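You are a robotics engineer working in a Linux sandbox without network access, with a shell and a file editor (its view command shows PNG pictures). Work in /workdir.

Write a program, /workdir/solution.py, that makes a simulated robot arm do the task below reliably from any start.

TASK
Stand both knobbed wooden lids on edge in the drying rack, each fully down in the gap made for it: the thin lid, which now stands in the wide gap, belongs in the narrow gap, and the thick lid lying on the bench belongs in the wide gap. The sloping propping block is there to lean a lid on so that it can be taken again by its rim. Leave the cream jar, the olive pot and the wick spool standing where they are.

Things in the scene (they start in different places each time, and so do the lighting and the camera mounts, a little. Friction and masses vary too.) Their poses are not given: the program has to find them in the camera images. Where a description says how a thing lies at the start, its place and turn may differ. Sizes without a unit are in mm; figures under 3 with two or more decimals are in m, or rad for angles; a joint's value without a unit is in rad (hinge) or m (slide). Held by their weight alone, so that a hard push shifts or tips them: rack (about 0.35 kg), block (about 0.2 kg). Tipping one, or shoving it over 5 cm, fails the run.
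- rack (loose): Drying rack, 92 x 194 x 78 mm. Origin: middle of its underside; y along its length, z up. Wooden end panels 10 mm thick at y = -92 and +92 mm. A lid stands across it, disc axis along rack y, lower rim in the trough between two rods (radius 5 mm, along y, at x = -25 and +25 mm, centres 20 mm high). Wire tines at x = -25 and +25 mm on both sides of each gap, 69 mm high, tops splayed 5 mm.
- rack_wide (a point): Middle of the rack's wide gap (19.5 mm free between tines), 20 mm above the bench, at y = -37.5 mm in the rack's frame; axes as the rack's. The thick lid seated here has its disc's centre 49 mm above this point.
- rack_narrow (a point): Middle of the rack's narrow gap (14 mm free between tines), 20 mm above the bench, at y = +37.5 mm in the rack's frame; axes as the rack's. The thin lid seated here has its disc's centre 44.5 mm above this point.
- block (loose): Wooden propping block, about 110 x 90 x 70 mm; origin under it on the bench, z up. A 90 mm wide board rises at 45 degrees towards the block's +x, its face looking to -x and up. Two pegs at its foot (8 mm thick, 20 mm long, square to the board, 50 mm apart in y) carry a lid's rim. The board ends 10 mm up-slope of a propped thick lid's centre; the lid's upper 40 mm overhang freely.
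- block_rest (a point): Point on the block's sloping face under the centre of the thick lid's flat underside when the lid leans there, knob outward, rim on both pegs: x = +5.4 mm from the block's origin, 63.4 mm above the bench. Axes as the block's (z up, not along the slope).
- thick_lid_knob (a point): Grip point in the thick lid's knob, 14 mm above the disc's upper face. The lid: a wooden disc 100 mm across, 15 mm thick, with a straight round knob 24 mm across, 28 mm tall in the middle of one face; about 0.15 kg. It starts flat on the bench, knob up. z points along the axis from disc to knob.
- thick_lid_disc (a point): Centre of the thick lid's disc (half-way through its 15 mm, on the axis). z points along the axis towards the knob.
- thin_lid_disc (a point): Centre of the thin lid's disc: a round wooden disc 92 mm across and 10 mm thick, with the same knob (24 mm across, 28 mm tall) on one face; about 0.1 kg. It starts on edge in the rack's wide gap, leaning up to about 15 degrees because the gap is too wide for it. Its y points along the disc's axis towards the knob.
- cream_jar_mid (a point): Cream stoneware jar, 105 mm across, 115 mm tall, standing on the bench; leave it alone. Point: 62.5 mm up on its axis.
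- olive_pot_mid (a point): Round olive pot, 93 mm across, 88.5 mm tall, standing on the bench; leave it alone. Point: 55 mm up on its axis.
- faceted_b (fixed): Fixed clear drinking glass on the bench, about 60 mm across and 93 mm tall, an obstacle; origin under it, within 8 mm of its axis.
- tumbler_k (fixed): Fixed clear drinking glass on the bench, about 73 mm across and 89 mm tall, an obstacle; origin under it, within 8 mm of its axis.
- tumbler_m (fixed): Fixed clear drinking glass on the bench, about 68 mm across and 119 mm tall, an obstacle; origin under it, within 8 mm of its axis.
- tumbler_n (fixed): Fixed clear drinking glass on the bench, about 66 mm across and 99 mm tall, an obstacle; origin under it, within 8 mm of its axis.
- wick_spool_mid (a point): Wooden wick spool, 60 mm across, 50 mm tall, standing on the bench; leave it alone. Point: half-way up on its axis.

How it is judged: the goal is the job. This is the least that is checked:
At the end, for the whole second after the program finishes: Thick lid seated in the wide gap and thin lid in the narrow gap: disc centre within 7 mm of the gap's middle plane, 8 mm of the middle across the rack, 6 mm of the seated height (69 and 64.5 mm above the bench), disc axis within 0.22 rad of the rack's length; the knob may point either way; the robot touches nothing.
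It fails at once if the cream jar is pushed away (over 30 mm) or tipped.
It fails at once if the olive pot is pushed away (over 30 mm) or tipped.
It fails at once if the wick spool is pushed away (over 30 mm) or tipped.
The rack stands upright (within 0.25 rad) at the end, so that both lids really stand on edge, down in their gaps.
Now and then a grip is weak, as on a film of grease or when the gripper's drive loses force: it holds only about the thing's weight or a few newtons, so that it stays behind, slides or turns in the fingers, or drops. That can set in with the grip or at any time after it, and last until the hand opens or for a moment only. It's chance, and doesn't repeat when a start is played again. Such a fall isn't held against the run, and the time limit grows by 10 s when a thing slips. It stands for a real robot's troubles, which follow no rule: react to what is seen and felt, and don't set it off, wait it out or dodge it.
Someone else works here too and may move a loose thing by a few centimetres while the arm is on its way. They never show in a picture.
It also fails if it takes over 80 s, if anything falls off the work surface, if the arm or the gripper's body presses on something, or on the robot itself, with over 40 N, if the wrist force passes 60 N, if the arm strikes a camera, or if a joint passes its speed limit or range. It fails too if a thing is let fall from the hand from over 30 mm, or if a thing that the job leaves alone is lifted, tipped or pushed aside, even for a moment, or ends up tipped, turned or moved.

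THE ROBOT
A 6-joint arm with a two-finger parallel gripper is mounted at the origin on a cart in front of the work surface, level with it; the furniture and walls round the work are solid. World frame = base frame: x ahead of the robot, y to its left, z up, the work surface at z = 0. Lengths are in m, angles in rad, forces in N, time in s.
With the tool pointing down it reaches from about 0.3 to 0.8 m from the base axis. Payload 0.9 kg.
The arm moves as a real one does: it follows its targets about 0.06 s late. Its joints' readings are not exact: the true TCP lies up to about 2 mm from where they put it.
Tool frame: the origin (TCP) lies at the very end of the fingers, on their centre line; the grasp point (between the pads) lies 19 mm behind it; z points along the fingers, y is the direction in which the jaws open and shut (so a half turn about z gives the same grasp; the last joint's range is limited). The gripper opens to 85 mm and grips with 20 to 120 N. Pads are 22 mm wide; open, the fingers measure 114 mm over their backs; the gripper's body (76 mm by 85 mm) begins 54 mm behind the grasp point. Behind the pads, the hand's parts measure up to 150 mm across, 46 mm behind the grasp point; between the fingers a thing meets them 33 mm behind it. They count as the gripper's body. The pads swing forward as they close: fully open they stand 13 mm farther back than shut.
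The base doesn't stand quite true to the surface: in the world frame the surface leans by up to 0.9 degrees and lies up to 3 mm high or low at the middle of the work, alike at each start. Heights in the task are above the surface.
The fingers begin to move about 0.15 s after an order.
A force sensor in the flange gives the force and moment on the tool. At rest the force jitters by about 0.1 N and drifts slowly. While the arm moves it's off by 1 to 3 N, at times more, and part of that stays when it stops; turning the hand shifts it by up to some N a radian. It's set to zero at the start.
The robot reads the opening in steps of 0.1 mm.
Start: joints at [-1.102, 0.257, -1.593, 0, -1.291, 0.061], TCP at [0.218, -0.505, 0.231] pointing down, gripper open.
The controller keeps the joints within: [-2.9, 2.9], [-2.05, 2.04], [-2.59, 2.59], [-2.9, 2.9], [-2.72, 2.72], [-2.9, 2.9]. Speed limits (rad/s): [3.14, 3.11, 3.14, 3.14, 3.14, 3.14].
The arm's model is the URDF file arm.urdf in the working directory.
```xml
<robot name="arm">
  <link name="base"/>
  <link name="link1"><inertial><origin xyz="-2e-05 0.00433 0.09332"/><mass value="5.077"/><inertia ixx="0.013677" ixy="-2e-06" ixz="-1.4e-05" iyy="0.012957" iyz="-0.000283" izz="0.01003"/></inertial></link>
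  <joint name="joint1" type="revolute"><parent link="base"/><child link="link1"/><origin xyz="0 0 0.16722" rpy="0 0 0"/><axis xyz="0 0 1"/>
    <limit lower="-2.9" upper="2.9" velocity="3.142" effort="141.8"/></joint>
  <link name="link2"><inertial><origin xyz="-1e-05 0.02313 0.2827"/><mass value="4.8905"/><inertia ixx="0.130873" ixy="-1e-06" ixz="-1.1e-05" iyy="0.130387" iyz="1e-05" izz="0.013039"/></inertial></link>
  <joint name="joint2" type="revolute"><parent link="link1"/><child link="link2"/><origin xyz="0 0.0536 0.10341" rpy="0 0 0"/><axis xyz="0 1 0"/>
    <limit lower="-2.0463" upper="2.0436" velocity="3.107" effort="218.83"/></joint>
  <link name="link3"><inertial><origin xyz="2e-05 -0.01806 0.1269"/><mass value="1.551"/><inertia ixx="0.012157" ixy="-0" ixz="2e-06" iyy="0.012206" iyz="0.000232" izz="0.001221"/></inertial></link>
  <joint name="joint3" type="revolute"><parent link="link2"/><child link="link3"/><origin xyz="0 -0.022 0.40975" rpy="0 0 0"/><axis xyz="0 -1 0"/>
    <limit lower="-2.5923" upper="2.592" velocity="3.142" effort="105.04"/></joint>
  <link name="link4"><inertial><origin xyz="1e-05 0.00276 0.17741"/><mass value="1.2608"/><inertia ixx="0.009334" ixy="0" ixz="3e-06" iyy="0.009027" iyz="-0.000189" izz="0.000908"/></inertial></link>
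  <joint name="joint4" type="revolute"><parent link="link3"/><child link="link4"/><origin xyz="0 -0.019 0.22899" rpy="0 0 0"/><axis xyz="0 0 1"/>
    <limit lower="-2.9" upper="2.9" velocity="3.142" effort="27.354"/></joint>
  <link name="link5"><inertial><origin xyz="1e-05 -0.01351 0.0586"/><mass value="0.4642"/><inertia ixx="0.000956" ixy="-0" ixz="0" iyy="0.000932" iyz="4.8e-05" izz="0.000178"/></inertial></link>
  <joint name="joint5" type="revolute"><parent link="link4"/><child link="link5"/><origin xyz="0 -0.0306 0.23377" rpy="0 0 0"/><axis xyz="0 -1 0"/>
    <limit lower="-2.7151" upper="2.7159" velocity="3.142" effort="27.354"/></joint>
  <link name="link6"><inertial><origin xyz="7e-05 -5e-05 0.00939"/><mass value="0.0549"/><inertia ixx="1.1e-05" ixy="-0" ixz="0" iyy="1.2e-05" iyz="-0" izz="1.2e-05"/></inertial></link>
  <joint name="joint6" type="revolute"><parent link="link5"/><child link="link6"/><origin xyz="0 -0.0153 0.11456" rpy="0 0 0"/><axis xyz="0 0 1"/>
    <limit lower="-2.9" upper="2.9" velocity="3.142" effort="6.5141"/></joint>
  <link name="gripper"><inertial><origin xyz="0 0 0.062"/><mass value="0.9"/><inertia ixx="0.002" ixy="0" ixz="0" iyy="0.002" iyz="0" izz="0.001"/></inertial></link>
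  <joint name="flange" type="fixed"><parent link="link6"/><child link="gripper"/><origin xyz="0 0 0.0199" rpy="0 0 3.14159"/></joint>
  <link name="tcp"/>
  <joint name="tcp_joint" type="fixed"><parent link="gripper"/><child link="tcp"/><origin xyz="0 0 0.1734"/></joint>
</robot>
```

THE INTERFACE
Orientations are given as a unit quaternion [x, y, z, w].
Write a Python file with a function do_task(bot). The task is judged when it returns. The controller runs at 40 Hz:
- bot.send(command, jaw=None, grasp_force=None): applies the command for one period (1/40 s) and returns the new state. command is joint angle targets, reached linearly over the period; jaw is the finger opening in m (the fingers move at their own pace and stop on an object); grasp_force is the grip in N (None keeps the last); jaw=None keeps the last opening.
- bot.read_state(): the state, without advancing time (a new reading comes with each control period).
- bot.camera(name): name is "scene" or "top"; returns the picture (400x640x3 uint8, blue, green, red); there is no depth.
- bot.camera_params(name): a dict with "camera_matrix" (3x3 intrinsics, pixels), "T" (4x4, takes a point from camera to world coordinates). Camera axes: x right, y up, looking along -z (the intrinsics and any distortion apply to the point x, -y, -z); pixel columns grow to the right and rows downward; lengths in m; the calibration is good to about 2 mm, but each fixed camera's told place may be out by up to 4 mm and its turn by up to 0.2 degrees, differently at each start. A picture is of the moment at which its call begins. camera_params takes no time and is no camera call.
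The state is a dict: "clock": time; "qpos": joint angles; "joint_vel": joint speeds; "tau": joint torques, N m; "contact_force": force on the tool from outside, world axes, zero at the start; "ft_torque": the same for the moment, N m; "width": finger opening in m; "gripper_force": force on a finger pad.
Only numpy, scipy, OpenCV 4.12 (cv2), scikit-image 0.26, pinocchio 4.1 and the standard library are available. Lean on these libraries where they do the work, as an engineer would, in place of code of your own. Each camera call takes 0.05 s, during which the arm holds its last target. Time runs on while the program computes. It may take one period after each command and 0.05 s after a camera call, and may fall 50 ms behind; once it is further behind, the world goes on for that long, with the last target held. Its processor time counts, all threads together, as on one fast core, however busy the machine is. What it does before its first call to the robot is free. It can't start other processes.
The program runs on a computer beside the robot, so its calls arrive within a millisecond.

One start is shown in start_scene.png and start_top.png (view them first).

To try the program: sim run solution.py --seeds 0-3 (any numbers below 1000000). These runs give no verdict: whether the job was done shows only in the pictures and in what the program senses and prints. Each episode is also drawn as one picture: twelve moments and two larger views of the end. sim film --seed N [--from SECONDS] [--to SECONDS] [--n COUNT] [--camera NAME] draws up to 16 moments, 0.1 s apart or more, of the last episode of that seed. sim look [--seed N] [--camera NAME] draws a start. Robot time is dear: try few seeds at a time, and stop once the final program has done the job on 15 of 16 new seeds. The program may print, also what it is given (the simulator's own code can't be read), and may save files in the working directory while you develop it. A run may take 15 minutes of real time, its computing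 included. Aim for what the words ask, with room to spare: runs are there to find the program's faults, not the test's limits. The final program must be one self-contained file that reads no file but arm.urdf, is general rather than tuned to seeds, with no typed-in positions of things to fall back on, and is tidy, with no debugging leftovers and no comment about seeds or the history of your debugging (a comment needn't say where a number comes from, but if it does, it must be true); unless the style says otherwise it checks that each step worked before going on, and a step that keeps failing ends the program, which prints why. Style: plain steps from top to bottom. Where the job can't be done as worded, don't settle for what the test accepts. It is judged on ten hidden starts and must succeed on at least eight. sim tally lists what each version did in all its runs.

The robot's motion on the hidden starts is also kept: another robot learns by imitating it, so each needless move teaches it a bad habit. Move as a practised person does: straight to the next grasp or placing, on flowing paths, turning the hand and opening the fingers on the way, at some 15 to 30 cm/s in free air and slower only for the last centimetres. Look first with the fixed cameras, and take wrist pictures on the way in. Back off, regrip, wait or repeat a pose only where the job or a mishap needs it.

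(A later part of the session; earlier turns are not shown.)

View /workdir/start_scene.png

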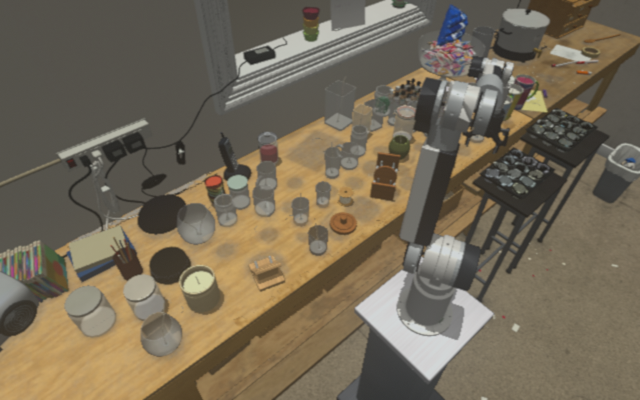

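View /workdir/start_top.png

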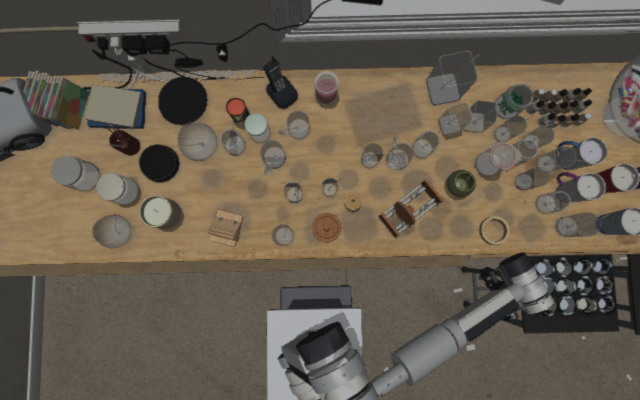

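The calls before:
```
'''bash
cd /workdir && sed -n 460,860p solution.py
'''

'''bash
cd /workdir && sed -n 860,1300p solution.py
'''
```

```text
Rendering = namedtuple("Rendering", "points normals materials own covered")


def render(shot, things, low, high, subpixels=SUBPIXELS):
    """Ray-cast the things into a window of the picture."""
    width, height = (high - low) * subpixels
    u, v = (np.float32((low[i] - 0.5 + (np.arange(n) + 0.5) / subpixels - shot.centre[i]) / shot.focal)
            for i, n in enumerate((width, height)))
    depth, normals = np.full((height, width), 9, np.float32), np.zeros((height, width, 3), np.float32)
    materials, first = np.full((height, width), -1, np.int8), None
    for thing in things:
        outline = shot.project(thing.points())
        if first is not None and ((outline.max(0) < low).any() or (outline.min(0) > high).any()):
            continue
        for frame, half, is_round, material in thing.parts:
            frame = thing.pose * frame
            corners = (shot.project(place(frame, CORNERS * half)) - low + 0.5) * subpixels
            x0, y0 = np.maximum(corners.min(0), 0).astype(int)
            x1, y1 = np.minimum(corners.max(0) + 1, (width, height)).astype(int)
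            if x1 <= x0 or y1 <= y0:
                continue
            eye = frame.actInv(shot.pose)
            origin, axes, half = (np.float32(a)[..., None, None] for a in (eye.translation, eye.rotation, half))
            rays = axes[:, 0] * u[x0:x1] + axes[:, 1] * v[y0:y1, None] + axes[:, 2] + np.float32(1e-9)
            middle, reach = -origin / rays, half / np.abs(rays)
            if is_round:
                square = rays[0] ** 2 + rays[1] ** 2
                middle[:2] = -(origin[0] * rays[0] + origin[1] * rays[1]) / square
                inside = half[0] ** 2 - ((origin[:2] + middle[:2] * rays[:2]) ** 2).sum(0)
                reach[:2] = np.sign(inside) * np.sqrt(np.abs(inside) / square)
            entries, window = middle - reach, np.s_[y0:y1, x0:x1]
            entry = entries.max(0)
            hit = (entry < (middle + reach).min(0)) & (entry < depth[window])
            entry = entry[hit]
            normal = (origin[:, 0] + entry * rays[:, hit]) / half[:, 0] * (entries[:, hit] == entry)
            depth[window][hit], materials[window][hit] = entry, material
            normals[window][hit] = normal.T @ frame.rotation.T
        if first is None:
            first = depth.copy()
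    points = np.dstack([u * depth, v[:, None] * depth, depth])
    return Rendering(points, normals, materials, (first < 9) & (depth == first), (first < 9) & (depth < first))


def to_pixels(fine):
    """Shrink and blur a rendering as the camera does."""
    coarse = cv2.resize(fine, None, fx=1 / SUBPIXELS, fy=1 / SUBPIXELS, interpolation=cv2.INTER_AREA)
    return cv2.GaussianBlur(coarse, (5, 5), 0.7)


def compare(shot, thing, others):
    """Compare the rendered thing with the picture.

    Returns the normal equations for a small shift and turn of it, and the mean misfit.
    """
    nothing = np.zeros((6, 6)), np.zeros(6), 0
    low, high = shot.window(thing.points(), 5)
    window = np.s_[low[1]:high[1], low[0]:high[0]]
    image, in_sight = shot.image[window], shot.in_sight[window] > 0
    if in_sight.sum() < 100:
        return nothing
    points, normals, materials, own, covered = render(shot, [thing] + others, low, high)
    own = np.float32(own)[..., None]
    surface = cv2.GaussianBlur(to_pixels(np.dstack([points * own, own])), (5, 5), 1)
    used = (surface[..., 3] > 0.02) & in_sight & (to_pixels(np.float32(covered)) < 0.03)
    if surface[used, 3].sum() < 25:
        return nothing

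    # Each material's colour, linear in the surface normal, is fitted to the picture;
    # the background is filled in from the pixels round about.
    shading = np.dstack([np.ones_like(own), normals])
    basis = np.dstack([to_pixels(shading * (materials == m)[..., None])
                       for m in MATERIALS if (materials == m).any()])
    cover = basis[..., ::4].sum(-1, keepdims=True)
    bare = np.dstack([image, np.ones_like(cover)]) * ((cover < 0.02) & in_sight[..., None])
    bare = cv2.GaussianBlur(bare, (0, 0), 1.5) + 1e-3 * cv2.blur(bare, (25, 25))
    background = (1 - cover) * bare[..., :3] / (bare[..., 3:] + 1e-9)
    rows = basis[in_sight]
    ridge = np.diag(np.tile([1e-3, 0.3, 0.3, 0.3], rows.shape[1] // 4))
    colours = np.float32(np.linalg.solve(rows.T @ rows + ridge, rows.T @ (image - background)[in_sight]))
    expected = np.log(np.maximum(basis @ colours + background, 4)) @ COLOUR_AXES.T

    residual = (np.log(image) @ COLOUR_AXES.T - expected)[used].ravel()
    points = place(shot.pose, surface[used, :3] / surface[used, 3:])
    arms = points - thing.pose.translation
    moves = np.array([np.broadcast_to(e, arms.shape) for e in np.eye(3)]
                     + [arms @ pin.skew(e).T for e in np.eye(3)])
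    flow = (shot.project(points + 1e-4 * moves) - shot.project(points)) / 1e-4
    down, across = np.gradient(expected, axis=(0, 1))
    jac = -(across[used] * flow[..., :1] + down[used] * flow[..., 1:]).reshape(6, -1)
    if DBG is not None: DBG.append(np.hstack([image, basis @ colours + background, 128 + 30 * (np.log(image) @ COLOUR_AXES.T - expected) * used[..., None]]))  # DEV
    weighted = jac / (1 + residual ** 2 / 2)
    return weighted @ jac.T, weighted @ residual, np.log1p(residual ** 2 / 2).mean()


def slide(shot, things, in_sight, shifts):
    """How much of the picture's red and wire the things explain, for each of a grid of small shifts."""
    reach = 26
    points = np.vstack([thing.points() for thing in things])
    middle, (low, high) = points.mean(0), shot.window(points, 2)
    materials = render(shot, things, low, high, subpixels=1).materials

    def window(image):
        return cv2.getRectSubPix(image, (high - low + 2 * reach).tolist(), ((low + high - 1) / 2).tolist())

    in_sight, gain = window(np.float32(in_sight)), 0
    for feature, model in (("red", 0.9 * np.isin(materials, (WOOD, LID_WOOD))), ("wire", 0.8 * (materials == METAL))):
        model = cv2.GaussianBlur(np.float32(model), (3, 3), 0.7)
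        gain += (cv2.matchTemplate(2 * window(shot.features[feature]) * in_sight, model, cv2.TM_CCORR)
                 - cv2.matchTemplate(in_sight, model ** 2, cv2.TM_CCORR))
    offsets = np.float32(shot.project(middle + shifts) - shot.project(middle) + reach)
    return cv2.remap(gain, offsets, None, cv2.INTER_LINEAR)


# ----------------------------------------------------------------- the scene

CELL = 3 * MM
# How far a pose may be off before a fit: three shifts and three turns.
ON_BENCH = np.array([10 * MM, 10 * MM, 0.3 * MM, 0.002, 0.002, 0.1])
LEANING = np.array([4 * MM, 4 * MM, 4 * MM, 0.1, 0.1, 0.1])
ANYHOW = np.array([15 * MM, 15 * MM, 15 * MM, 0.4, 0.4, 0.4])
GRIPPED = np.array([2 * MM, 0.7 * MM, 1.5 * MM, 0.015, 0.03, 0.015])
SLIPPED = np.array([8 * MM, 0.7 * MM, 12 * MM, 0.015, 0.4, 0.015])
CAMERA_SPREAD = np.tile([2.3 * MM] * 3 + [0.0018] * 3, len(CAMERAS))
FIT_NOISE = np.array([0.7 * MM] * 3 + [0.02] * 3)


class Scene:
    """Where the things are, as far as the pictures have shown."""

    def __init__(self, arm):
        self.arm, self.shots, self.clutter = arm, [], np.empty((0, 3))
        self.rack, self.block = rack_model(), block_model()
        self.thin = Lid("thin lid", 46, 10, NARROW_GAP, 64.5)
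        self.thick = Lid("thick lid", 50, 15, WIDE_GAP, 69)
        self.lids = [self.thin, self.thick]
        self.camera_error = np.zeros(len(CAMERA_SPREAD))
        self.camera_certainty = np.diag(CAMERA_SPREAD ** -2)

    def others(self, thing=None):
        return [t for t in [self.rack, self.block] + self.lids if t is not thing and t.pose is not None]

    def obstacles(self):
        return np.vstack([self.clutter] + [thing.points() for thing in self.others(self.arm.held)])

    def take_pictures(self):
        """Take one picture with each camera; a moving arm goes on between the two."""
        arm, self.shots = self.arm, []
        for name, error in zip(CAMERAS, self.camera_error.reshape(-1, 6)):
            if self.shots and arm.queue:
                arm.wait(3 * PERIOD)
            state, image = arm.bot.read_state(), arm.bot.camera(name)
            arm.last_command = time.process_time()
            self.shots.append(Shot(image, arm.bot.camera_params(name), error, state))

    def visibility(self, points, q=None):
        """The share of the points that each camera sees, now or with the arm at q."""
        masks = [shot.in_sight if q is None else shot.sight(q, self.arm.jaw) for shot in self.shots]
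        return np.array([mask[shot.pixels(points)].mean() for shot, mask in zip(self.shots, masks)])

    def search(self, thing, yaws, least, ignore=(), lift=0):
        """Find a thing standing on the bench by scoring its marks at every place and yaw."""
        margin = 45
        size = np.round((WORK_AREA[1] - WORK_AREA[0]) / CELL).astype(int)
        masks = [shot.in_sight_past(ignore) for shot in self.shots]
        square = np.float32([[0, 0], [100, 0], [0, 100], [100, 100]])

        @functools.cache
        def layer(feature, level):
            """Both pictures' evidence for a feature, laid on a level plane."""
            plane = np.c_[WORK_AREA[0] + (square[:, ::-1] - margin) * CELL, np.full(4, level * CELL + lift)]
            total = 0
            for shot, mask in zip(self.shots, masks):
                warp = cv2.getPerspectiveTransform(np.float32(shot.project(place(BENCH, plane))), square)
                total += cv2.warpPerspective((shot.features[feature] - 0.15) * mask, warp, size[::-1] + 2 * margin)
            return total

        scores = np.zeros((len(yaws), *size), np.float32)
        for score, yaw in zip(scores, yaws):
            for feature, weight, points in thing.marks:
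                cells = np.round(place(turn(Z * yaw), points) * MM / CELL).astype(int) + (margin, margin, 0)
                score += weight / len(cells) * sum(layer(feature, k)[i:i + size[0], j:j + size[1]]
                                                   for i, j, k in cells)
        if scores.max() < least:
            raise Failure(f"the {thing.name} is not to be seen")
        best, *cell = np.unravel_index(scores.argmax(), scores.shape)
        return BENCH * pose((*(WORK_AREA[0] + np.array(cell) * CELL), lift), Z * yaws[best])

    def fit(self, thing, spread, axes=BENCH.rotation, learn=True):
        """Gauss-Newton fit of the thing's pose and the cameras' errors. Returns the misfit."""
        held, start = thing is self.arm.held, thing.pose
        axes = np.kron(np.eye(2), axes)
        prior = np.zeros((18, 18))
        prior[:6, :6], prior[6:, 6:] = np.diag(spread ** -2), self.camera_certainty
        if isinstance(thing, Lid):      # a spin about its own axis cannot be seen
            spin = start.rotation[:, 2] @ axes[3:, 3:]
            prior[3:6, 3:6] += 1e7 * np.outer(spin, spin)
        x = np.zeros(18)
        for _ in range(6):
            move = axes @ x[:6]
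            fitted = pin.SE3(pin.exp3(move[3:]) @ start.rotation, start.translation + move[:3])
            hessian, gradient, misfit = prior.copy(), -prior @ x, 0
            for i, shot in enumerate(self.shots):
                shot.correct((self.camera_error + x[6:])[6 * i:6 * i + 6])
                thing.pose = shot.tool * self.shots[0].tool.actInv(fitted) if held else fitted
                h, g, cost = compare(shot, thing, self.others(thing))
                link = np.zeros((6, 18))
                link[:, :6], link[:, 6 * i + 6:6 * i + 12] = axes, -np.eye(6)
                ray = fitted.translation - shot.pose.translation
                link[:3, 6 * i + 9:6 * i + 12] = pin.skew(ray)
                noise = np.diag(FIT_NOISE ** 2)
                noise[:3, :3] += 0.05 ** 2 * np.outer(ray, ray)     # apparent size says little about distance
                tempered = link.T @ np.linalg.inv(np.eye(6) + h @ noise)
                hessian += tempered @ h @ link
                gradient += tempered @ g
                misfit += cost
                self.arm.keep_going()
            step = np.linalg.solve(hessian, gradient)
            x += step
            if np.abs(step / np.tile([1, 1, 1, 30, 30, 30], 3)).max() < 0.25 * MM:
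                break
        move = axes @ x[:6]
        thing.pose = pin.SE3(pin.exp3(move[3:]) @ start.rotation, start.translation + move[:3])
        if learn:
            self.camera_error = self.camera_error + x[6:]
            self.camera_certainty = np.linalg.inv(np.linalg.inv(hessian)[6:, 6:])
        for shot, error in zip(self.shots, self.camera_error.reshape(-1, 6)):
            shot.correct(error)
        return misfit

    def redness(self, lid):
        """How much of the lid looks like lid at its pose, out of what is in sight."""
        points = place(lid.pose, lid.marks[0][2] * MM)
        values = np.concatenate([shot.features["red"][shot.pixels(points)][shot.in_sight[shot.pixels(points)] > 0]
                                 for shot in self.shots])
        return values.mean() if len(values) >= 6 else 0

    def survey(self):
        """Find everything as it stands at the start."""
        rack, block, thin, thick = self.rack, self.block, self.thin, self.thick
        self.take_pictures()
        thick.pose = self.search(thick, [0], 0.6, lift=thick.thickness / 2)
        self.fit(thick, ON_BENCH)

        # The rack's ends look alike; the thin lid shows which is the wide one.
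        found = self.search(rack, np.arange(0, np.pi, 0.09), 1, [thick])
        ways = [(end, end * stance) for end in (found, found * turn(Z * np.pi))
                for side in (1, -1) for stance in thin.leaning(WIDE_GAP, side)]
        rack.pose = found
        evidence = self.spare_red(thin)
        rack.pose, thin.pose = max(ways, key=lambda way: self.support(thin, way[1], evidence, []))
        self.fit(thin, LEANING, learn=False)
        self.fit(rack, ON_BENCH)
        thin.in_gap = WIDE_GAP

        block.pose = self.search(block, np.arange(0, 2 * np.pi, 0.12), 0.65, [rack, thin, thick])
        self.fit(block, ON_BENCH, learn=False)
        self.map_clutter()

    def map_clutter(self):
        """Keep the columns over the bench that look unlike bare wood in both pictures."""
        step = 8 * MM
        xs, ys, zs = np.arange(WORK_AREA[0, 0], 0.82, step), np.arange(-0.7, 0.7, step), np.arange(step, CLUTTER_HEIGHT + MM, step)
        points = place(BENCH, grid(xs, ys, zs))
        solid = np.ones(len(points), bool)
        for shot in self.shots:
            hidden = shot.in_sight_past(self.others()) == 0
            unlike = np.uint8((shot.features["grey"] > 0.36) | (shot.features["green"] > 0.5) | hidden)
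            unlike = cv2.morphologyEx(cv2.medianBlur(unlike, 3), cv2.MORPH_CLOSE, np.ones((5, 5)))
            solid &= cv2.dilate(cv2.erode(unlike, np.ones((5, 5))), np.ones((7, 7)))[shot.pixels(points)] > 0
        solid = np.logical_and.accumulate(solid.reshape(len(xs), len(ys), len(zs)), axis=2)
        points = points[(solid & ~binary_erosion(solid)).ravel()]
        footprints = cKDTree(np.vstack([self.rack.points(), self.block.points(), self.thick.points()])[:, :2])
        self.clutter = points[footprints.query(points[:, :2], distance_upper_bound=0.025)[0] > 0.025]

    def riders(self, thing):
        return [lid for lid in self.lids if thing is self.rack and lid.in_gap]

    def put(self, thing, at):
        """Set a thing's pose; the lids in the rack go along with it."""
        for lid in self.riders(thing):
            lid.pose = at * thing.pose.actInv(lid.pose)
        thing.pose = at

    def was_moved(self, thing):
        """Search round a resting thing's place in the latest pictures; if it has gone, follow it."""
        before, group = thing.pose, [thing] + self.riders(thing)
        masks = [shot.in_sight_past(t for t in self.others(self.block) if t not in group) for shot in self.shots]
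        steps = np.arange(-24, 25) * 2.5 * MM
        shifts = grid(steps, steps, 0).reshape(len(steps), len(steps), 3) @ BENCH.rotation.T

        def turned(yaw):
            return pin.SE3(pin.exp3(BENCH.rotation[:, 2] * yaw) @ before.rotation, before.translation)

        def scores(yaw):
            gain = 0
            for shot, mask in zip(self.shots, masks):
                self.put(thing, turned(yaw))
                gain += slide(shot, group, mask, shifts)
                self.put(thing, before)
                self.arm.keep_going()
            return gain

        unturned = scores(0)
        here = unturned[np.linalg.norm(shifts, axis=2) < 6 * MM].max()
        print(f"    search {thing.name}: here {here:.1f} best {unturned.max():.1f}")  # DEV
        if unturned.max() < 1.03 * max(here, 0) + 4:
            return False
        yaws = [0] if isinstance(thing, Lid) else [0, -0.12, 0.12, -0.24, 0.24, -0.36, 0.36]
        gains = np.array([unturned] + [scores(yaw) for yaw in yaws[1:]])
        best, *cell = np.unravel_index(gains.argmax(), gains.shape)
        self.put(thing, pose(shifts[tuple(cell)]) * turned(yaws[best]))
        self.refine(thing)
        distance = np.linalg.norm(thing.pose.translation - before.translation)
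        if distance > 10 * MM:
            print(f"The {thing.name} has been moved by {distance / MM:.0f} mm.")
        return distance > 10 * MM

    def refine(self, thing):
        """Fit a resting thing to the latest pictures."""
        before = thing.pose
        flat = BENCH.actInv(before).rotation[2, 2] > 0.999
        self.fit(thing, ON_BENCH if flat else LEANING, learn=thing is not self.block)
        fitted, thing.pose = thing.pose, before
        self.put(thing, fitted)
        print(f"    refine {thing.name}: {((thing.pose.translation - before.translation) / MM).round(1)} turn {np.degrees(pin.log3(thing.pose.rotation @ before.rotation.T)).round(1)} vis {self.visibility(thing.points()).round(2)} t={self.arm.state['clock']:.2f}")  # DEV

    def glance(self, in_hand):
        """While the arm stands still anyway, see which of the other things have been moved."""
        self.take_pictures()
        in_hand.pose = self.arm.tool() * self.arm.lid_in_hand
        resting = [self.rack, self.block] + [lid for lid in self.lids if lid is not in_hand and not lid.in_gap]
        return [thing for thing in resting if self.was_moved(thing)]

    def check_held(self):
        """Measure how the lid sits in the fingers, which also ties the cameras to the arm. True if it has tilted."""
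        arm, tool = self.arm, self.shots[0].tool
        lid, before = arm.held, arm.lid_in_hand
        lid.pose = tool * before
        if self.visibility(lid.points()).max() < 0.5:
            return False
        self.fit(lid, SLIPPED, tool.rotation, learn=False)
        change = before.actInv(tool.actInv(lid.pose))
        tilted = change.rotation[2, 2] < np.cos(0.15)
        print(f"    held: shift {(change.translation / MM).round(1)} turn {np.degrees(np.arccos(change.rotation[2, 2])):.1f}")  # DEV
        if (tilted or np.linalg.norm(change.translation) > 10 * MM) and self.redness(lid) > 0.7:
            print(f"The {lid.name} has shifted in the fingers.")
        else:
            lid.pose, tilted = tool * before, False
            self.fit(lid, GRIPPED, tool.rotation)
        arm.lid_in_hand = tool.actInv(lid.pose)
        return tilted

    def gap_of(self, lid):
        """The gap that the lid stands fully down in, if any."""
        local = self.rack.pose.actInv(lid.pose)
        x, y, z = local.translation / MM
        for gap in (WIDE_GAP, NARROW_GAP):
            if abs(x) < 10 and abs(y - gap) < 11 and abs(z - lid.seat_height) < 10 and abs(local.rotation[1, 2]) > 0.93:
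                return gap
        return None

    def spare_red(self, lid):
        """For each picture, the evidence for lid: above 0 where there is red that nothing else accounts for."""
        maps = []
        for shot in self.shots:
            known = np.zeros_like(shot.in_sight)
            for thing in self.others(lid):
                for part in thing.parts:
                    if part.material in (WOOD, LID_WOOD):
                        fill_hull(known, shot.project(place(thing.pose, part.hull())))
            evidence = (shot.features["red"] - 0.5) * shot.in_sight
            maps.append(np.where(cv2.dilate(known, None), np.minimum(evidence, 0), evidence))
        return maps

    def support(self, lid, at, evidence, in_front):
        """The evidence summed over what would be seen of the lid at a pose."""
        lid.pose, total = at, 0
        for shot, values in zip(self.shots, evidence):
            low, high = shot.window(lid.points(), 1)
            total += values[low[1]:high[1], low[0]:high[0]][render(shot, [lid] + in_front, low, high, 1).own].sum()
        return total

    def best_outline(self, lid, evidence):
        """The free pose whose outline covers the most evidence, near the strongest patch of it."""
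        places = place(BENCH, grid(*(np.arange(a, b, 0.01) for a, b in WORK_AREA.T), (0.01, 0.035, 0.06, 0.085)))
        votes = [cv2.GaussianBlur(np.maximum(values, 0), (0, 0), 5)[shot.pixels(places)] + 0.02
                 for shot, values in zip(self.shots, evidence)]
        centre = places[np.argmax(np.prod(votes, axis=0))]
        windows = [shot.window(centre[None], 40) for shot in self.shots]
        hulls = [part.hull() for part in lid.parts]

        def lying(x):
            return pose(x[:3], Z * x[3]) * turn(Y * x[4])

        def mismatch(x):
            solids = [place(lying(x), hull) for hull in hulls]
            total = 10 * max(sunk(np.vstack(solids)) / MM - 3, 0)
            for shot, values, (low, high) in zip(self.shots, evidence, windows):
                outline = np.zeros((high - low)[::-1], np.uint8)
                for solid in solids:
                    fill_hull(outline, shot.project(solid) - low)
```

```text
                    fill_hull(outline, shot.project(solid) - low)
                total -= values[low[1]:high[1], low[0]:high[0]][outline > 0].sum()
            return total

        bounds = [(c - 0.04, c + 0.04) for c in centre] + [(-np.pi, np.pi), (0, np.pi)]
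        return lying(differential_evolution(mismatch, bounds, popsize=8, maxiter=45, polish=False, rng=0).x)

    def find_lost(self, lid):
        """Find a lid that may be in a gap, on the block or lying anyhow. False if it is not to be seen."""
        evidence, others = self.spare_red(lid), self.others(lid)
        resting = [self.block.pose * lid.propped()]
        resting += [self.rack.pose * stance for gap in (WIDE_GAP, NARROW_GAP) for side in (1, -1)
                    for stance in lid.leaning(gap, side)]
        free = self.best_outline(lid, evidence)
        starts = [(max(resting, key=lambda at: self.support(lid, at, evidence, others)), LEANING / 2, 1.15),
                  (free, ANYHOW, 1), (free * turn(X * np.pi), ANYHOW, 1)]
        found = []
        for lid.pose, spread, favour in starts:
            self.fit(lid, spread, learn=False)
            score = favour * self.support(lid, lid.pose, evidence, others) - 10 * max(sunk(lid.points()) / MM - 5, 0)
            found.append((score, lid.pose))
        score, lid.pose = max(found, key=lambda entry: entry[0])
        local = BENCH.actInv(lid.pose)
        if local.rotation[2, 2] > 0.98 and local.translation[2] < lid.thickness / 2 + 5 * MM:
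            lid.pose = BENCH * pose((*local.translation[:2], lid.thickness / 2))
        lid.in_gap = self.gap_of(lid)
        print(f"    lost {lid.name}: {[round(float(f[0])) for f in found]} at {lid.pose.translation.round(3)} axis {lid.pose.rotation[:, 2].round(2)} gap {lid.in_gap} red {self.redness(lid):.2f}")  # DEV
        return score > 30 and self.redness(lid) > 0.6


# ------------------------------------------------------------ choosing a grasp

RIM_OPENING, KNOB_OPENING = 0.048, 0.052
GRIP_FORCE = 25             # N: enough to carry a lid, little enough to let it slide in a collision
FINGER_DELAY = 0.15         # s
RIM_DEPTH = 22 * MM         # from the disc's centre to the fingertips
RIM_ANGLES = np.linspace(-1.2, 1.2, 9)
KNOB_GAP = 7.5 * MM         # from the disc's face to the fingertips
KNOB_TILT = 0.38            # taking the knob aslant halves the hand's tilt at the block
LOOK_RUN = 0.04             # the stretch of an approach that passes while a look is worked out


def rim_grasps(lid_pose, angles):
    """Tool poses that pinch the rim, at these angles from its highest point."""
    axis = lid_pose.rotation[:, 2]
    down = axis * axis[2] - Z
    if np.linalg.norm(down) < 0.3:
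        return []
    down /= np.linalg.norm(down)
    grasps = []
    for angle in angles:
        along = pin.exp3(axis * angle) @ down
        for jaws in (axis, -axis):
            rotation = np.column_stack([np.cross(jaws, along), jaws, along])
            grasps.append(pin.SE3(rotation, lid_pose.translation - RIM_DEPTH * along))
    return grasps


def knob_grasps(lid, lid_pose, count):
    """Tool poses that pinch the knob, tilted either way about the jaws' axis."""
    tips = lid_pose * pose(Z * (lid.thickness / 2 + KNOB_GAP), X * np.pi)
    return [tips * turn(Z * spin) * pose(-Z * 0.01, Y * tilt) * pose(Z * 0.01)
            for spin in np.arange(count) * 2 * np.pi / count for tilt in (-KNOB_TILT, KNOB_TILT)]


def holds_at(lid_pose, lid_in_hand, spins):
    """Tool poses that bring the held lid to a pose, at several turns about its own axis."""
    return [lid_pose * turn(Z * spin) * lid_in_hand.inverse() for spin in spins]


def holds_in_gap(rack, lid, lid_in_hand):
    """The two tool poses, fingers down, that seat a lid held by its rim."""
    holds = []
    for side in (1, -1):
        seated = rack.pose * lid.upright(lid.gap, side)
        fingers, down = lid_in_hand.rotation[2], -seated.rotation[2]
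        holds += holds_at(seated, lid_in_hand, [np.arctan2(down[1], down[0]) - np.arctan2(fingers[1], fingers[0])])
    return holds


def rate(scene, lid, tools, opening):
    """The tool poses that the arm can take without collision, as (pose, joints, cost)."""
    solid = cKDTree(np.vstack([thing.points() for thing in scene.others(lid)]), balanced_tree=False)
    clutter = cKDTree(scene.clutter, balanced_tree=False)
    centres, radii = hand_spheres(opening)
    rated = []
    for tool in tools:
        scene.arm.keep_going()
        hand = place(tool, centres)
        room = min((solid.query(hand, distance_upper_bound=0.13)[0] - radii).min(),
                   (place(BENCH.inverse(), hand)[:, 2] - radii).min())
        spare = (clutter.query(hand, distance_upper_bound=0.13)[0] - radii).min()
        q = solve_joints(tool) if room > 0 and spare > -5 * MM and tool.rotation[2, 2] < -0.25 else None
        if q is None or any(solve_joints(pose(offset) * tool, q) is None
                            for offset in (0.08 * Z, -0.08 * tool.rotation[:, 2])):
            continue
        cost = (3 * max(1 - spare / 0.025, 0) ** 2 + 2 * max(1 - room / 0.012, 0) ** 2
                + 1.5 * (1 + tool.rotation[2, 2]) + 4 * max(0.3 - abs(q[4]), 0))
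        rated.append((tool, q, cost, spare, room))
    return rated


def effort(from_q, to_q):
    return np.abs(to_q - from_q) @ (1, 1, 1, 0.5, 0.5, 0.4)


def choose(arm, options, onward=None):
    """The best rated pose, counting the way there and the best way on from it."""
    def total(option):
        tool, q, cost = option[:3]
        if onward:
            cost += min((effort(q, after[1]) + after[2] for after in onward(tool)), default=20)
        return cost + effort(arm.end(), q)
    best = min(options, key=total)
    print(f"    chose q {best[1].round(2)} spare {best[3] / MM:.0f} room {best[4] / MM:.0f} tilt {np.degrees(np.arccos(-best[0].rotation[2, 2])):.0f}")  # DEV
    return best[:2]


# ------------------------------------------------------------------ the steps

def approach(scene, target, plan):
    """Swing to a target, looking on the way in, and plan anew if it was moved or the held lid has tilted.

    plan() gives the tool pose, its joint angles, and the offset from there to where the
    hand is just clear. Returns the corrected pose, with the move up to that offset queued.
    """
    arm = scene.arm
    for attempt in range(4):
        tool, q, clear = plan()
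        planned, lid_in_hand = target.pose.actInv(tool), arm.lid_in_hand
        outside = pose(clear * (1 + LOOK_RUN / np.linalg.norm(clear))) * tool
        arm.swing(solve_joints(outside, q), scene.obstacles())
        swing = len(arm.queue)
        arm.line(pose(clear) * tool, SLOW)
        arm.run(leave=len(arm.queue) - swing - LAG)
        scene.take_pictures()
        tilted = arm.held and scene.check_held() and attempt == 0
        if not scene.was_moved(target) and not tilted:
            break
        arm.queue.clear()
    else:
        raise Failure(f"the {target.name} does not stay in one place")
    if target is not scene.block:       # the lid hides the block's pegs by now
        scene.refine(target)
    arm.queue.clear()
    tool = target.pose * planned
    if arm.held:
        intended, actual = tool * lid_in_hand, tool * arm.lid_in_hand
        righting = pin.Quaternion.FromTwoVectors(actual.rotation[:, 2], intended.rotation[:, 2]).matrix()
        tool = pin.SE3(righting @ actual.rotation, intended.translation) * arm.lid_in_hand.inverse()
    arm.line(pose(clear) * tool, SLOW)
    return tool


def open_and_withdraw(arm, opening):
    """Open the fingers and queue their way out."""
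    free = min(arm.state["width"] + 8 * MM, opening - MM)
    arm.held, arm.jaw = None, opening
    arm.expect_force_step(0.7)
    if not arm.wait(1, lambda: arm.state["width"] > free):
        raise Failure("the fingers do not open")
    arm.shift(-0.04 * arm.tool().rotation[:, 2], BRISK)


def close_fingers(arm):
    """Wait for closing fingers to come to rest. True if they then press firmly."""
    for _ in range(30):
        before = arm.state["width"]
        arm.tick()
        if abs(arm.state["width"] - before) < 0.3 * MM:
            break
    return arm.state["gripper_force"] > GRIP_FORCE / 2


def pick_up(scene, lid, target, plan, opening, width):
    """Reach for a lid, close the fingers, check that it is firmly between them and start to lift it."""
    arm = scene.arm
    arm.jaw = opening
    try:
        tool = approach(scene, target, plan)
        if scene.visibility(lid.points()).max() > 0.5 and scene.redness(lid) < 0.3:
            arm.queue.clear()
            raise Mishap(lid, f"the {lid.name} is not where it was")
        arm.line(tool, SLOW)
        arm.run(leave=0, force_limit=NEAR_FORCE)
        arm.wait(LAG * PERIOD)
    except Touch:
        open_and_withdraw(arm, opening)
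        raise Mishap(lid, f"the hand struck something on reaching for the {lid.name}")
    arm.jaw, arm.grip_force, arm.lid_in_hand = 0, GRIP_FORCE, tool.actInv(pinched_pose(scene, lid))
    arm.expect_force_step(1)
    arm.wait(FINGER_DELAY)
    scene.glance(lid)
    firm = close_fingers(arm)
    print(f"    grip: width {arm.state['width'] / MM:.1f} force {arm.state['gripper_force']:.1f} push {arm.push().round(1)} t={arm.state['clock']:.2f}")  # DEV
    if not firm and abs(arm.state["width"] - width) < 4 * MM:
        print(f"The grip on the {lid.name} is weak; gripping again.")
        for arm.jaw in (width + 0.012, 0):
            arm.wait(FINGER_DELAY + 3 * PERIOD)
        firm = close_fingers(arm)
    if not firm or abs(arm.state["width"] - width) > 4 * MM:
        open_and_withdraw(arm, opening)
        raise Mishap(lid, f"the fingers did not close properly on the {lid.name}")
    arm.held, arm.grip_width, lid.in_gap = lid, width, None
    arm.shift(0.06 * Z, BRISK)
    arm.expect_force_step(0.4)


def set_down(scene, support, holds, height, leeway):
    """Lower the held lid until it is felt to rest on its support, and let go."""
    arm, lid = scene.arm, scene.arm.held

    def plan():
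        options = rate(scene, lid, holds(), arm.grip_width + 0.02)
        if not options:
            raise Failure(f"the hand cannot bring the {lid.name} to the {support.name}")
        return *choose(arm, options), height * Z

    for _ in range(3):
        tool = None
        try:
            tool = approach(scene, support, plan)
            arm.line(pose(0.028 * Z) * tool, SLOW)
            arm.line(pose(0.005 * Z) * tool, GENTLE)
            descent = len(arm.queue)
            arm.line(pose(-0.01 * Z) * tool, CREEP)
            arm.run(leave=len(arm.queue) - descent, force_limit=NEAR_FORCE)
            arm.run(force_limit=SEAT_FORCE)
            print("    NO TOUCH")  # DEV
        except Touch:
            arm.tick()
        short = np.inf if tool is None else arm.tool().translation[2] - tool.translation[2]
        print(f"    set down: short {short / MM:.1f} push {arm.push().round(1)} t={arm.state['clock']:.2f}")  # DEV
        if support not in scene.glance(lid) and short < leeway:
            open_and_withdraw(arm, RIM_OPENING)
            return
        print(f"The {lid.name} did not come to rest on the {support.name}; lifting it to try again.")
        arm.shift(max(height - short, 0.03) * Z, BRISK)
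        arm.expect_force_step(0.4)
    raise Failure(f"the {lid.name} will not go down on the {support.name}")


def take_by_knob(scene, lid):
    arm = scene.arm

    def plan():
        rest = scene.block.pose * lid.propped()
        at_block = rate(scene, lid, knob_grasps(lid, rest, 8), KNOB_OPENING)
        options = rate(scene, lid, knob_grasps(lid, lid.pose, 12), KNOB_OPENING)
        if not options:
            raise Failure(f"the {lid.name} lies where the hand cannot take it")

        def same_tilt(tool):
            tilt = tool.rotation[:, 0] @ lid.pose.rotation[:, 2]
            return [hold for hold in at_block if hold[0].rotation[:, 0] @ rest.rotation[:, 2] * tilt > 0]

        tool, q = choose(arm, options, same_tilt)
        return tool, q, -0.038 * tool.rotation[:, 2]

    pick_up(scene, lid, lid, plan, KNOB_OPENING, 24 * MM)


def lean_on_block(scene, lid):
    def holds():
        rest = scene.block.pose * lid.propped()
        return holds_at(rest, scene.arm.lid_in_hand, np.arange(16) * np.pi / 8)

    set_down(scene, scene.block, holds, height=0.04, leeway=0.015)


def pinched_pose(scene, lid):
    """The lid's pose once its rim is pinched: in a gap, the fingers stand it upright."""
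    if lid.in_gap is None:
        return lid.pose
    side = np.sign(scene.rack.pose.actInv(lid.pose).rotation[1, 2])
    return scene.rack.pose * lid.upright(lid.in_gap, side)


def rim_options(scene, lid):
    angles = RIM_ANGLES if lid.in_gap is None else [0]
    return rate(scene, lid, rim_grasps(pinched_pose(scene, lid), angles), RIM_OPENING)


def take_by_rim(scene, lid):
    arm = scene.arm

    def plan():
        options = rim_options(scene, lid)
        if not options:
            raise Mishap(lid, f"the rim of the {lid.name} is out of reach")
        lid_in_hand = options[0][0].actInv(pinched_pose(scene, lid))
        at_rack = rate(scene, lid, holds_in_gap(scene.rack, lid, lid_in_hand), RIM_OPENING)
        tool, q = choose(arm, options, lambda _: at_rack)
        return tool, q, -(lid.radius - RIM_DEPTH + 0.012) * tool.rotation[:, 2]

    if lid.in_gap:
        pick_up(scene, lid, scene.rack, plan, RIM_OPENING + 8 * MM, lid.thickness)
    else:
        pick_up(scene, lid, lid, plan, RIM_OPENING, lid.thickness)


def lower_into_gap(scene, lid):
    # The leeway allows for a lid that has slid down in the fingers; one caught on the tines stops higher.
    set_down(scene, scene.rack, lambda: holds_in_gap(scene.rack, lid, scene.arm.lid_in_hand),
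             height=0.05, leeway=0.024)
    lid.in_gap = lid.gap
    print(f"The {lid.name} is down in its gap at {scene.arm.state['clock']:.1f} s.")


def stand_back(scene, good_view):
    """Draw the empty hand back, no further than needed for a good view, and take pictures."""
    arm = scene.arm
    now = tool_pose(arm.end())
    raised = solve_joints(pose(Z * max(0.16 - now.translation[2], 0)) * now, arm.end())
    swings = [] if raised is None else [0, 0.12, -0.12, 0.24, -0.24, 0.36, -0.36, 0.5, -0.5, 0.8]
    views = (raised + np.eye(6)[0] * swing for swing in swings)
    arm.swing(next(filter(good_view, views), arm.home), scene.obstacles())
    arm.run()
    scene.take_pictures()


def find_again(scene, lid):
    """Look for a lid near where it was lost, then over the whole bench."""
    near = pose(lid.pose.translation * (1, 1, 0))
    for points in (place(near, ring(0.04, 0.04)), place(near, ring(0.2, 0.04))):
        stand_back(scene, lambda q: scene.visibility(points, q).min() > 0.7)
        lid.pose = lid.in_gap = None
        scene.was_moved(scene.rack)
        scene.was_moved(scene.block)
        if scene.find_lost(lid):
            return
    raise Failure(f"the {lid.name} is not to be seen")


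def check_both(scene):
    """Draw back and see that both lids stand in their gaps."""
    stand_back(scene, lambda q: all(scene.visibility(lid.points(), q).max() > 0.6 for lid in scene.lids))
    scene.was_moved(scene.rack)
    for lid in scene.lids:
        scene.fit(lid, LEANING / 2, learn=False)
        local = scene.rack.pose.actInv(lid.pose)  # DEV
        print(f"    check {lid.name}: {(local.translation / MM).round(1)} axis {local.rotation[:, 2].round(2)} red {scene.redness(lid)}")  # DEV
        if scene.gap_of(lid) != lid.gap or scene.redness(lid) < 0.5:
            raise Mishap(lid, f"the {lid.name} is not seen in its gap")


def do_task(bot):
    arm = Arm(bot)
    scene = Scene(arm)
    try:
        scene.survey()
        for _ in range(6):
            try:
                for lid in (scene.thin, scene.thick):
                    if lid.in_gap == lid.gap:
                        continue
                    if not rim_options(scene, lid):
                        take_by_knob(scene, lid)
                        lean_on_block(scene, lid)
                    take_by_rim(scene, lid)
                    lower_into_gap(scene, lid)
                check_both(scene)
                print("Both lids stand in their gaps.")
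                return
            except Mishap as mishap:
                print(f"Mishap at {arm.state['clock']:.1f} s: {mishap}.")
                find_again(scene, mishap.lid)
        raise Failure("too many mishaps")
    except Touch:
        print("Giving up: the hand struck something on drawing back.")
    except Failure as failure:
        print(f"Giving up: {failure}.")
```

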